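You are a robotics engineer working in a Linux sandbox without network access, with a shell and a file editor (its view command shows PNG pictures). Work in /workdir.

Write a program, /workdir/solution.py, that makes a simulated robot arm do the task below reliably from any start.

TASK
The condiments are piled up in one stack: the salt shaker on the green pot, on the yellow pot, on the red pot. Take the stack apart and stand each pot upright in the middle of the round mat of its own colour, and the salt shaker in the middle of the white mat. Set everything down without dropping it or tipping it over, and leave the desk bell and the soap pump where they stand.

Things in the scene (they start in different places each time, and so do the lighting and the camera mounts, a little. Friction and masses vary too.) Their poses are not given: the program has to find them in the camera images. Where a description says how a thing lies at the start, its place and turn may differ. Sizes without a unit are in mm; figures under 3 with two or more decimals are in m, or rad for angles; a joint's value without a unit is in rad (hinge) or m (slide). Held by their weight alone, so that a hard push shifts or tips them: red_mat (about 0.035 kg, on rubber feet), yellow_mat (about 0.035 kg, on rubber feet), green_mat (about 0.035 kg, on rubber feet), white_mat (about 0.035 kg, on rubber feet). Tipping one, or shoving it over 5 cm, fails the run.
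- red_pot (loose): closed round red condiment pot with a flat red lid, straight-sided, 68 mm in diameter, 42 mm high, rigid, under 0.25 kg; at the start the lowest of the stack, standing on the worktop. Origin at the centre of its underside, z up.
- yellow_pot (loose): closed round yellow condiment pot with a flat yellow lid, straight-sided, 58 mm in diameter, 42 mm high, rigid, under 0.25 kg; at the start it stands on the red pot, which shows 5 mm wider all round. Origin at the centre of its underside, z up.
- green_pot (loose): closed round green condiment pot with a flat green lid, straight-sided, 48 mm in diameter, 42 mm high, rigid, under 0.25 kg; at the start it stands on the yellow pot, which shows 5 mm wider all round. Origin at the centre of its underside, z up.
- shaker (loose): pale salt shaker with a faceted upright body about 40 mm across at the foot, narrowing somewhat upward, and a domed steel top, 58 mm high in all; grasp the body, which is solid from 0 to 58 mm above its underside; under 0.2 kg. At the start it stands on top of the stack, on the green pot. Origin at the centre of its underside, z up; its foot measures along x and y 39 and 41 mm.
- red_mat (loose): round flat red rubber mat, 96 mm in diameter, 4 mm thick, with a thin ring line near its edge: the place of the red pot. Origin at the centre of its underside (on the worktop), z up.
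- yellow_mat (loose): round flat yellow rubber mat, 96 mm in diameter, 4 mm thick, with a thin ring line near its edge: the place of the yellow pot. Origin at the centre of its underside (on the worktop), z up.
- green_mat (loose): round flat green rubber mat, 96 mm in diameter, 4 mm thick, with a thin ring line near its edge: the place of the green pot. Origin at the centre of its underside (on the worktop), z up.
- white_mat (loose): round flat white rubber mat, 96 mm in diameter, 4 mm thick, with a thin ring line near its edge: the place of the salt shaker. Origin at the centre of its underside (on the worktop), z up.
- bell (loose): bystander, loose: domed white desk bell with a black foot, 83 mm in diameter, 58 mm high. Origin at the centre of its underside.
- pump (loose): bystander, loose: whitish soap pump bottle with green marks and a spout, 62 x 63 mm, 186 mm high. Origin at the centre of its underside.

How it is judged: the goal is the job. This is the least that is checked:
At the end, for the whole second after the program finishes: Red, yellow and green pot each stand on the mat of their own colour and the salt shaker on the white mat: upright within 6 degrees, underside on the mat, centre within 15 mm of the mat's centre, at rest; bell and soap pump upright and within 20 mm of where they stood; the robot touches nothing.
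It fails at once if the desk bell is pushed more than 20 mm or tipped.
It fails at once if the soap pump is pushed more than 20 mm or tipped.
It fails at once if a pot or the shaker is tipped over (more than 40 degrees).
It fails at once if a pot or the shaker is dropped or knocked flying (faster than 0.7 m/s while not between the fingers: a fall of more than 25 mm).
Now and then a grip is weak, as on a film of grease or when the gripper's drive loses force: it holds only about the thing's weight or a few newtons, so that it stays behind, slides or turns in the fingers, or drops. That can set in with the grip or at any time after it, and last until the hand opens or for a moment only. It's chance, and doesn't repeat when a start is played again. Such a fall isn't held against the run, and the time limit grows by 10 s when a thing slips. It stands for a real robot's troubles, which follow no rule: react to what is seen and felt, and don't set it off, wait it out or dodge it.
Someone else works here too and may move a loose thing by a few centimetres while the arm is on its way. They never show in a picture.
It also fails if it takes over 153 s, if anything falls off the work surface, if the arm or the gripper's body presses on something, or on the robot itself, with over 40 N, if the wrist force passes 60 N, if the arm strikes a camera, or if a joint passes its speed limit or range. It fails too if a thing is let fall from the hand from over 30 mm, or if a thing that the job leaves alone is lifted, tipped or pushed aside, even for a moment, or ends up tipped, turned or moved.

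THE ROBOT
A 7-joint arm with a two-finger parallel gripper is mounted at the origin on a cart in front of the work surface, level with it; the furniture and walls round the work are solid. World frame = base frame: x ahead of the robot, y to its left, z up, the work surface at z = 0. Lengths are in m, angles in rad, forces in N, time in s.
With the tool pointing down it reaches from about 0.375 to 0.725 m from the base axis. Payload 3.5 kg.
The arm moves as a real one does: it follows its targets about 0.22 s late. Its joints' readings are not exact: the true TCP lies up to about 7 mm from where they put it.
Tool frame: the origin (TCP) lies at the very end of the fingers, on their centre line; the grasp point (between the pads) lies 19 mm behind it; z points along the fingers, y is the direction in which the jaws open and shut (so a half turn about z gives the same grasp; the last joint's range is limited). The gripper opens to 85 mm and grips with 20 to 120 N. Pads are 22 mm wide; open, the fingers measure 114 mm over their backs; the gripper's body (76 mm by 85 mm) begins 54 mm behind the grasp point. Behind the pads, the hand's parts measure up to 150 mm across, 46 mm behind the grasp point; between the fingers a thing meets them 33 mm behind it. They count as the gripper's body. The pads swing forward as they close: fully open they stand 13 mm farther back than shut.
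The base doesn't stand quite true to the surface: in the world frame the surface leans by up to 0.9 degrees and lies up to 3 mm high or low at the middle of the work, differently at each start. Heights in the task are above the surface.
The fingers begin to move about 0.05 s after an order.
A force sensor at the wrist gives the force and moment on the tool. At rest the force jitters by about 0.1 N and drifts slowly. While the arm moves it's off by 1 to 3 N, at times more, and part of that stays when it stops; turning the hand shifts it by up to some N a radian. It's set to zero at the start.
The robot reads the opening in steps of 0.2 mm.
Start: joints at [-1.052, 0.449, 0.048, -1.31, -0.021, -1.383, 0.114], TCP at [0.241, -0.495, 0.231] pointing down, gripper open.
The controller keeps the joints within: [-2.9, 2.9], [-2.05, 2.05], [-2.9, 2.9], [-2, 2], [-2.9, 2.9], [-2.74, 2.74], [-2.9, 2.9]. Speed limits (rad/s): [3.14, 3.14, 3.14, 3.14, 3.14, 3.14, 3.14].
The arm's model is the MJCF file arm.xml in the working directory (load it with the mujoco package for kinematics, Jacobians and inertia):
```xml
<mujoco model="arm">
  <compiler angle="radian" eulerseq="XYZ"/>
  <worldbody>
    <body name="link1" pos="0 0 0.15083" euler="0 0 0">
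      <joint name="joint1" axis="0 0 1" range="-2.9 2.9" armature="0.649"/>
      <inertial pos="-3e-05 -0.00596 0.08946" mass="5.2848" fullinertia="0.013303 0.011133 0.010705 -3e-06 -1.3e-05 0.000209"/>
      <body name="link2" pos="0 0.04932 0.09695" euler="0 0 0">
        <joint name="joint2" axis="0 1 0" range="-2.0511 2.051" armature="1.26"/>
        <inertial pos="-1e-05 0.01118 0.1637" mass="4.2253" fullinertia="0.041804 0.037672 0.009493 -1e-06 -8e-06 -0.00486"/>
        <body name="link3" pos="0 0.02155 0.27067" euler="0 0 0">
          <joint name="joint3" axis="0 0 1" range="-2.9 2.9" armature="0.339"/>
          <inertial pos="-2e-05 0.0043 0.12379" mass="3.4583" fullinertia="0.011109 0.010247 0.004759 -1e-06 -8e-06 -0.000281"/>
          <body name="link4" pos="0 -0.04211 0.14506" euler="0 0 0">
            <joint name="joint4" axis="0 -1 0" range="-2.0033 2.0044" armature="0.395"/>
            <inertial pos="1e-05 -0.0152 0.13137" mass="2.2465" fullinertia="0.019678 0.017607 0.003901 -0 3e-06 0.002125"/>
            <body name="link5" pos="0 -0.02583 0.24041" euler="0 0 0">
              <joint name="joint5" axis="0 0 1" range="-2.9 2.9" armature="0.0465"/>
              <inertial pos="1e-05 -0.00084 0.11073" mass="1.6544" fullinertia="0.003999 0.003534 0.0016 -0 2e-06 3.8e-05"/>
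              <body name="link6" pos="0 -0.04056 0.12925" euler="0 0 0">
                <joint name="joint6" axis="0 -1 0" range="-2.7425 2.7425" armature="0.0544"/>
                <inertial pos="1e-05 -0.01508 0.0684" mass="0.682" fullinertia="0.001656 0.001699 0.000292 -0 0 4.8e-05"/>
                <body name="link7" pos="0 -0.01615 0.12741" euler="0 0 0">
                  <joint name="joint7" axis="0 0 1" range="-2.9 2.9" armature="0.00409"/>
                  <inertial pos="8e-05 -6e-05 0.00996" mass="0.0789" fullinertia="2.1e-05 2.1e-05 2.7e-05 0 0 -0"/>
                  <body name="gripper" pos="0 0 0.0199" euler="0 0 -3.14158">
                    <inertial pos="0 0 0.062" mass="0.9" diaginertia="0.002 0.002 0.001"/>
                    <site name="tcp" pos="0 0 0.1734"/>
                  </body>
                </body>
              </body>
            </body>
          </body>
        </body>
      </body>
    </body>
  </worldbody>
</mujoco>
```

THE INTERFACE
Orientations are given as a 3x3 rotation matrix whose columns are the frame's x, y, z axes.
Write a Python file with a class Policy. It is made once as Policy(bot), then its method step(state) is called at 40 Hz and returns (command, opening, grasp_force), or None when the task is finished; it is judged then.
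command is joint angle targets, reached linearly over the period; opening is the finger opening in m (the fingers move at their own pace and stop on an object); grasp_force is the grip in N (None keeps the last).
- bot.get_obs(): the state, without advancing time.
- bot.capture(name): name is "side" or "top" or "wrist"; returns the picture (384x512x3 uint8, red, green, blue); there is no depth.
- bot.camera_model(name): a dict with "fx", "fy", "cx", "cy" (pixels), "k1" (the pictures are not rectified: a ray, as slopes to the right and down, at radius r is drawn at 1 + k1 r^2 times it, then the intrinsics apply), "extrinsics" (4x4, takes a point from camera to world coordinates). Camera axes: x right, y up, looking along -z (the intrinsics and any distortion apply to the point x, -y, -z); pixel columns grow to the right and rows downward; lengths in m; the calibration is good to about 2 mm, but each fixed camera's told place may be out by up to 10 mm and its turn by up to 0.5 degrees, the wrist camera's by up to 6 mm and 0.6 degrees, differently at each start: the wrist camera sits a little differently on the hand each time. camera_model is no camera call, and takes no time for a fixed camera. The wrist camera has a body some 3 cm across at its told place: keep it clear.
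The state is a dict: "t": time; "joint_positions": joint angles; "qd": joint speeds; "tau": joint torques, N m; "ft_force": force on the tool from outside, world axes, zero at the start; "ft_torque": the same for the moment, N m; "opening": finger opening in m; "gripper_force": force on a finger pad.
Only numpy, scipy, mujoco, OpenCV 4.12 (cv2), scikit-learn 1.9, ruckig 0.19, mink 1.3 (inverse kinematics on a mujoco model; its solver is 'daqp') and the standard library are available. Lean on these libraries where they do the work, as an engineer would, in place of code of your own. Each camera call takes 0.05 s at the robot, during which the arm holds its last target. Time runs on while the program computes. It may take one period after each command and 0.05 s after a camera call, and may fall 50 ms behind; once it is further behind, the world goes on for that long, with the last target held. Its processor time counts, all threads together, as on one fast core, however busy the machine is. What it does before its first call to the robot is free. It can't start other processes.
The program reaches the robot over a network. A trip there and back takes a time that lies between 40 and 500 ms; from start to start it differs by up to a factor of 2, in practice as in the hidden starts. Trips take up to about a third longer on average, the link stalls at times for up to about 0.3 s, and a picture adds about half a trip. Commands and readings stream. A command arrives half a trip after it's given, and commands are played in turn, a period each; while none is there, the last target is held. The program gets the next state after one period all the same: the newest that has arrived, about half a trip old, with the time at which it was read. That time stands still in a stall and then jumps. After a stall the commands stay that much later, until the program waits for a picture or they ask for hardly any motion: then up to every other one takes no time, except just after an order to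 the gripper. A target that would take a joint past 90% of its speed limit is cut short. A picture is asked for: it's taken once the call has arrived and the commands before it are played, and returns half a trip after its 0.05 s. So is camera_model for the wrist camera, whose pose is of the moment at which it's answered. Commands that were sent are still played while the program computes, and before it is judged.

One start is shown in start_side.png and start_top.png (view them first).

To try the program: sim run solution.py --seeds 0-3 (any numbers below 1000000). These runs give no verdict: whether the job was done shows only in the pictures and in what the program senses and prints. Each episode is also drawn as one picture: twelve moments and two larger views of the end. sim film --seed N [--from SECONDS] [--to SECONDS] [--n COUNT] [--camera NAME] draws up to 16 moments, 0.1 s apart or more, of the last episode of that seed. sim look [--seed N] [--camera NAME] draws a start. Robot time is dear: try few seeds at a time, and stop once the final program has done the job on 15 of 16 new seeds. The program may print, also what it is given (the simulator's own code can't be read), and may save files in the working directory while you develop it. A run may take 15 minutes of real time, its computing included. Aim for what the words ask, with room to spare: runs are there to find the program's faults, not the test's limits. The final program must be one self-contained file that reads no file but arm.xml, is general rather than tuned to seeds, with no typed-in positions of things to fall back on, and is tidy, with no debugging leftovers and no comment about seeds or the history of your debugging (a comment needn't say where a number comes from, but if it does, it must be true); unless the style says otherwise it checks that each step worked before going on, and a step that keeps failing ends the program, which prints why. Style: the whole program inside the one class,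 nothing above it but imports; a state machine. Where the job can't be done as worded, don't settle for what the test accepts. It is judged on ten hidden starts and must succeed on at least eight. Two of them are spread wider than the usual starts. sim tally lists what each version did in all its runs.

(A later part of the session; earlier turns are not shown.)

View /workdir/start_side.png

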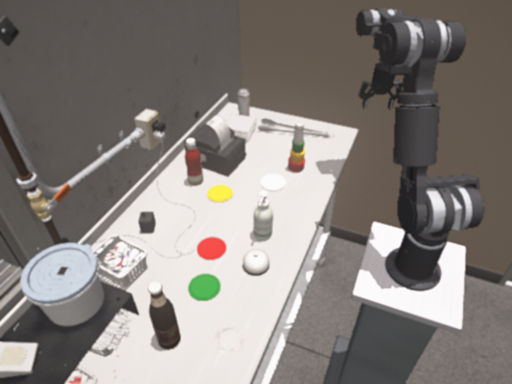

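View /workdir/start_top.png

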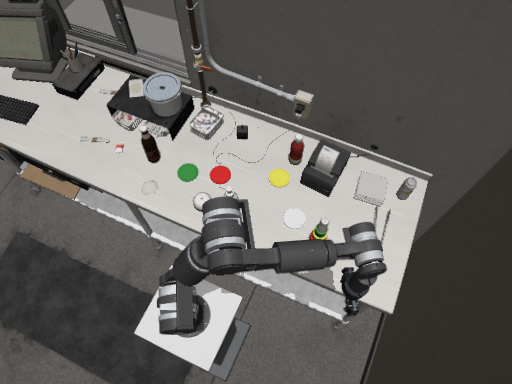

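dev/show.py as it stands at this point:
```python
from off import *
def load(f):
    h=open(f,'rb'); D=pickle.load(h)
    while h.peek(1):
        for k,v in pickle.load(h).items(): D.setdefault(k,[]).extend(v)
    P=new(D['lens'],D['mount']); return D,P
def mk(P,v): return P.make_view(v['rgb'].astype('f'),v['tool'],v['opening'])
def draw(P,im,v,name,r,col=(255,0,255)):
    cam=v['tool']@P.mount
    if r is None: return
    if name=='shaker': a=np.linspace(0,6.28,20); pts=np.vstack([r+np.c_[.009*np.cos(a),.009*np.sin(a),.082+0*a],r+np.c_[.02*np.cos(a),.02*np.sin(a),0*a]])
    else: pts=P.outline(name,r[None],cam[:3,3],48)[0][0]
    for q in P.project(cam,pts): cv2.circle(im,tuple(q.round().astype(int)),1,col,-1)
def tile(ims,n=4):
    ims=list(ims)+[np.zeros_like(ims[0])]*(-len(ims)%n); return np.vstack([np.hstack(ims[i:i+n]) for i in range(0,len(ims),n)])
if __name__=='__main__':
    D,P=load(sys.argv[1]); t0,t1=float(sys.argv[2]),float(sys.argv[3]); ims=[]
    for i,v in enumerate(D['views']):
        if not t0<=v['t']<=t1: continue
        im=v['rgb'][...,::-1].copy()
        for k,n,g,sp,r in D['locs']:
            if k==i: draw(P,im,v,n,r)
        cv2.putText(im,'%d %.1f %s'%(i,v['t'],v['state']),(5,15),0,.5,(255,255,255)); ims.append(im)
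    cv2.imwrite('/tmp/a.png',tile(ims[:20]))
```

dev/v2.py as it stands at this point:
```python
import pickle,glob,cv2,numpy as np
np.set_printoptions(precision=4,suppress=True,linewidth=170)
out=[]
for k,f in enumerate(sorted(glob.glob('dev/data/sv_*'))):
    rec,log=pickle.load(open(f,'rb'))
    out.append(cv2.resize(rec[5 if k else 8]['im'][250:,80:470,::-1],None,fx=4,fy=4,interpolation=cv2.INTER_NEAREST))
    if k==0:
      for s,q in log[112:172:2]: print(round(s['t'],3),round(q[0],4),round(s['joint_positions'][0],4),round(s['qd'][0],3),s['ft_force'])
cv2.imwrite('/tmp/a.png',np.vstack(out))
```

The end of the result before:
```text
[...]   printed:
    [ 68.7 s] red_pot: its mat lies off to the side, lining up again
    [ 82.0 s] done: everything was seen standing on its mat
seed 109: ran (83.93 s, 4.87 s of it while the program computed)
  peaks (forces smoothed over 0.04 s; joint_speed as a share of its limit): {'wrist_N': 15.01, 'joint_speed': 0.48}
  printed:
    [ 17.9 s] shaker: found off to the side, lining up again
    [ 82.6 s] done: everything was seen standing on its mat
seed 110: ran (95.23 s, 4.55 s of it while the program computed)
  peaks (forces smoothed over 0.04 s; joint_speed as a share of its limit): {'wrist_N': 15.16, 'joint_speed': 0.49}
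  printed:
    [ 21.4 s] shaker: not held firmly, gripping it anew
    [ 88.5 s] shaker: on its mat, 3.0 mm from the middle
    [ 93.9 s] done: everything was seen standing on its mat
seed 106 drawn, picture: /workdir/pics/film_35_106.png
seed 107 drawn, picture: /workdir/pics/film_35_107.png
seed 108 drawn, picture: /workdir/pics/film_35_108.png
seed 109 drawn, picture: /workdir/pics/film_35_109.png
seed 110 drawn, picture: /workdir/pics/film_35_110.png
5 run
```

```bash
cd /workdir; sim run solution.py --seeds 111-115 | grep -v "on its mat, [012]\."; python - <<'E'
import cv2,glob,numpy as np
ims=[]
for s in range(100,116):
    im=cv2.imread(glob.glob(f'pics/film_*_{s}.png')[0])
    a=im[55:215,70:230]; b=im[450+55:450+215,900+70:900+230]
    t=cv2.resize(np.hstack([a,b]),None,fx=1.55,fy=1.55,interpolation=cv2.INTER_CUBIC); cv2.putText(t,str(s),(4,16),0,.6,(0,255,255),2); ims.append(t)
cv2.imwrite('/tmp/a.png',np.vstack([np.hstack(ims[i:i+4]) for i in range(0,16,4)]))
E
sim tally
```

View /tmp/a.png

```text
seed 111: ran (99.19 s, 5.13 s of it while the program computed)
  peaks (forces smoothed over 0.04 s; joint_speed as a share of its limit): {'wrist_N': 15.23, 'joint_speed': 0.48}
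  printed:
    [ 21.0 s] shaker: not held firmly, gripping it anew
    [ 44.2 s] green_pot: not held firmly, gripping it anew
    [ 97.8 s] done: everything was seen standing on its mat
seed 112: ran (89.76 s, 4.92 s of it while the program computed)
  peaks (forces smoothed over 0.04 s; joint_speed as a share of its limit): {'wrist_N': 12.57, 'joint_speed': 0.49}
  printed:
    [ 88.4 s] done: everything was seen standing on its mat
seed 113: ran (80.72 s, 4.68 s of it while the program computed)
  peaks (forces smoothed over 0.04 s; joint_speed as a share of its limit): {'wrist_N': 22.26, 'joint_speed': 0.45}
  printed:
    [ 79.3 s] done: everything was seen standing on its mat
seed 114: ran (86.58 s, 4.96 s of it while the program computed)
  peaks (forces smoothed over 0.04 s; joint_speed as a share of its limit): {'wrist_N': 17.04, 'joint_speed': 0.48}
  printed:
    [ 85.2 s] done: everything was seen standing on its mat
seed 115: ran (76.38 s, 4.75 s of it while the program computed)
  peaks (forces smoothed over 0.04 s; joint_speed as a share of its limit): {'wrist_N': 13.81, 'joint_speed': 0.47}
  printed:
    [ 75.0 s] done: everything was seen standing on its mat
seed 111 drawn, picture: /workdir/pics/film_40_111.png
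seed 112 drawn, picture: /workdir/pics/film_40_112.png
seed 113 drawn, picture: /workdir/pics/film_40_113.png
seed 114 drawn, picture: /workdir/pics/film_40_114.png
seed 115 drawn, picture: /workdir/pics/film_40_115.png
5 run
version 1, dev/probe.py: 1 runs, on seeds 0; peak wrist force 0 N, highest fall 0 mm, largest shift of a thing to be left alone 0 mm
version 2, dev/survey.py: 3 runs, on seeds 3-5; peak wrist force 3 N, highest fall 0 mm, largest shift of a thing to be left alone 0 mm
version 3, dev/t.py: 3 runs, on seeds 0-2; peak wrist force 2 N, highest fall 0 mm, largest shift of a thing to be left alone 1 mm
version 4, dev/t.py: 1 runs, on seeds 0; peak wrist force 62 N, highest fall 0 mm, largest shift of a thing to be left alone 0 mm
version 5, dev/t.py: 3 runs, on seeds 0-2; peak wrist force 61 N, highest fall 0 mm, largest shift of a thing to be left alone 1 mm
version 6, dev/t.py: 3 runs, on seeds 1,3-4; peak wrist force 19 N, highest fall 0 mm, largest shift of a thing to be left alone 0 mm
version 7, dev/t.py: 6 runs, on seeds 5-10; peak wrist force 24 N, highest fall 0 mm, largest shift of a thing to be left alone 0 mm
version 8, dev/td.py: 2 runs, on seeds 0,9; peak wrist force 17 N, highest fall 0 mm, largest shift of a thing to be left alone 0 mm
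version 9, dev/td.py: 2 runs, on seeds 9,11; peak wrist force 19 N, highest fall 0 mm, largest shift of a thing to be left alone 0 mm
version 10, solution.py as it stands: 16 runs, on seeds 100-115; peak wrist force 22 N, highest fall 0 mm, largest shift of a thing to be left alone 1 mm
```

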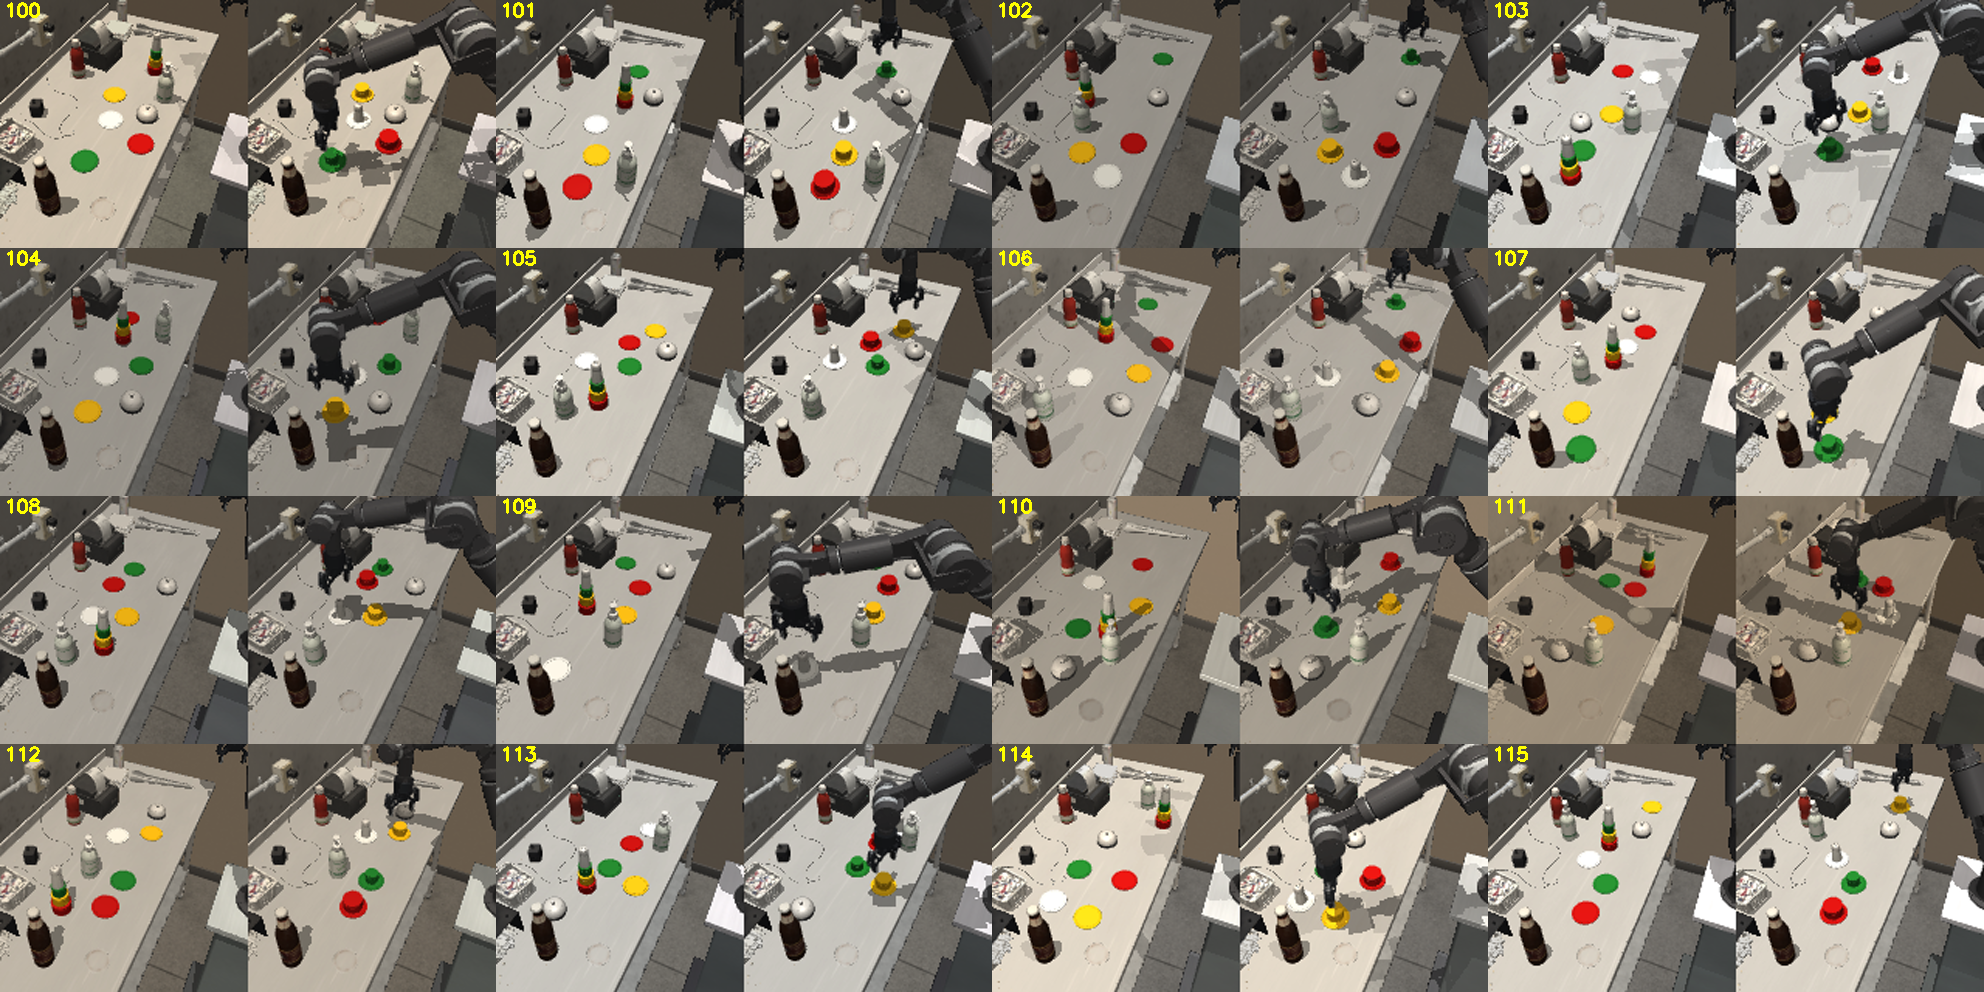

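```bash
cd /workdir; cat > dev/dry.py <<'E'
from show import *
D,P=load('dev/data/r_516_224.pkl'); P.clutter=D['clutter']; P.place=dict(D['place0']); P.edge_gap=np.ones_like(P.clutter)
n,th,o,p,q,op=[l for l in D['log'] if l[0]=='dropped' and l[1]=='yellow_pot'][0]
P.thing=th; P.stack=['red_pot']; P.pose=p; P.q=q; P.obs=dict(o)
for t in ('shaker','green_pot'): P.place[t]=P.top_of(P.MAT_OF[t])
def run(g):
    try:
        while True: next(g); P.obs.update(joint_positions=P.q,qd=np.zeros(7),opening=P.opening,t=P.obs['t']+.025)
    except StopIteration as e: return e.value
    except RuntimeError as e: return e
print(run(P.dropped()).__name__); keep=P.place[th].copy()
def look_with(v):
    def look():
        yield; print('  look from',P.pose); return v
    return look
P.look=look_with(mk(P,D['views'][25])); print(run(P.search()).__name__,P.place[th])
P.place[th]=keep; P.look=look_with(mk(P,D['views'][8])); print(run(P.search()))
E
python dev/dry.py; rm -rf dev/data dev/old __pycache__; grep -n "seed\|last_score\|touch_note" solution.py; sim tally | tail -1
```

```text
[ 85.9 s] yellow_pot: slipped out of the hand
search
  look from [ 0.5775  0.2829  0.1345 -0.8945  0.    ]
approach [ 0.5543  0.3064 -0.0128]
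  look from [ 0.5775  0.2829  0.1345 -0.8945  0.    ]
  look from [ 0.5577  0.3891  0.248  -1.3408  0.    ]
  look from [ 0.5775  0.1629  0.1345 -1.225   0.    ]
  look from [0.4575 0.2829 0.148  0.7038 0.    ]
  look from [0.6275 0.262  0.1345 2.7956 0.    ]
cannot find the yellow_pot standing upright
version 10, solution.py as it stands: 16 runs, on seeds 100-115; peak wrist force 22 N, highest fall 0 mm, largest shift of a thing to be left alone 1 mm
```

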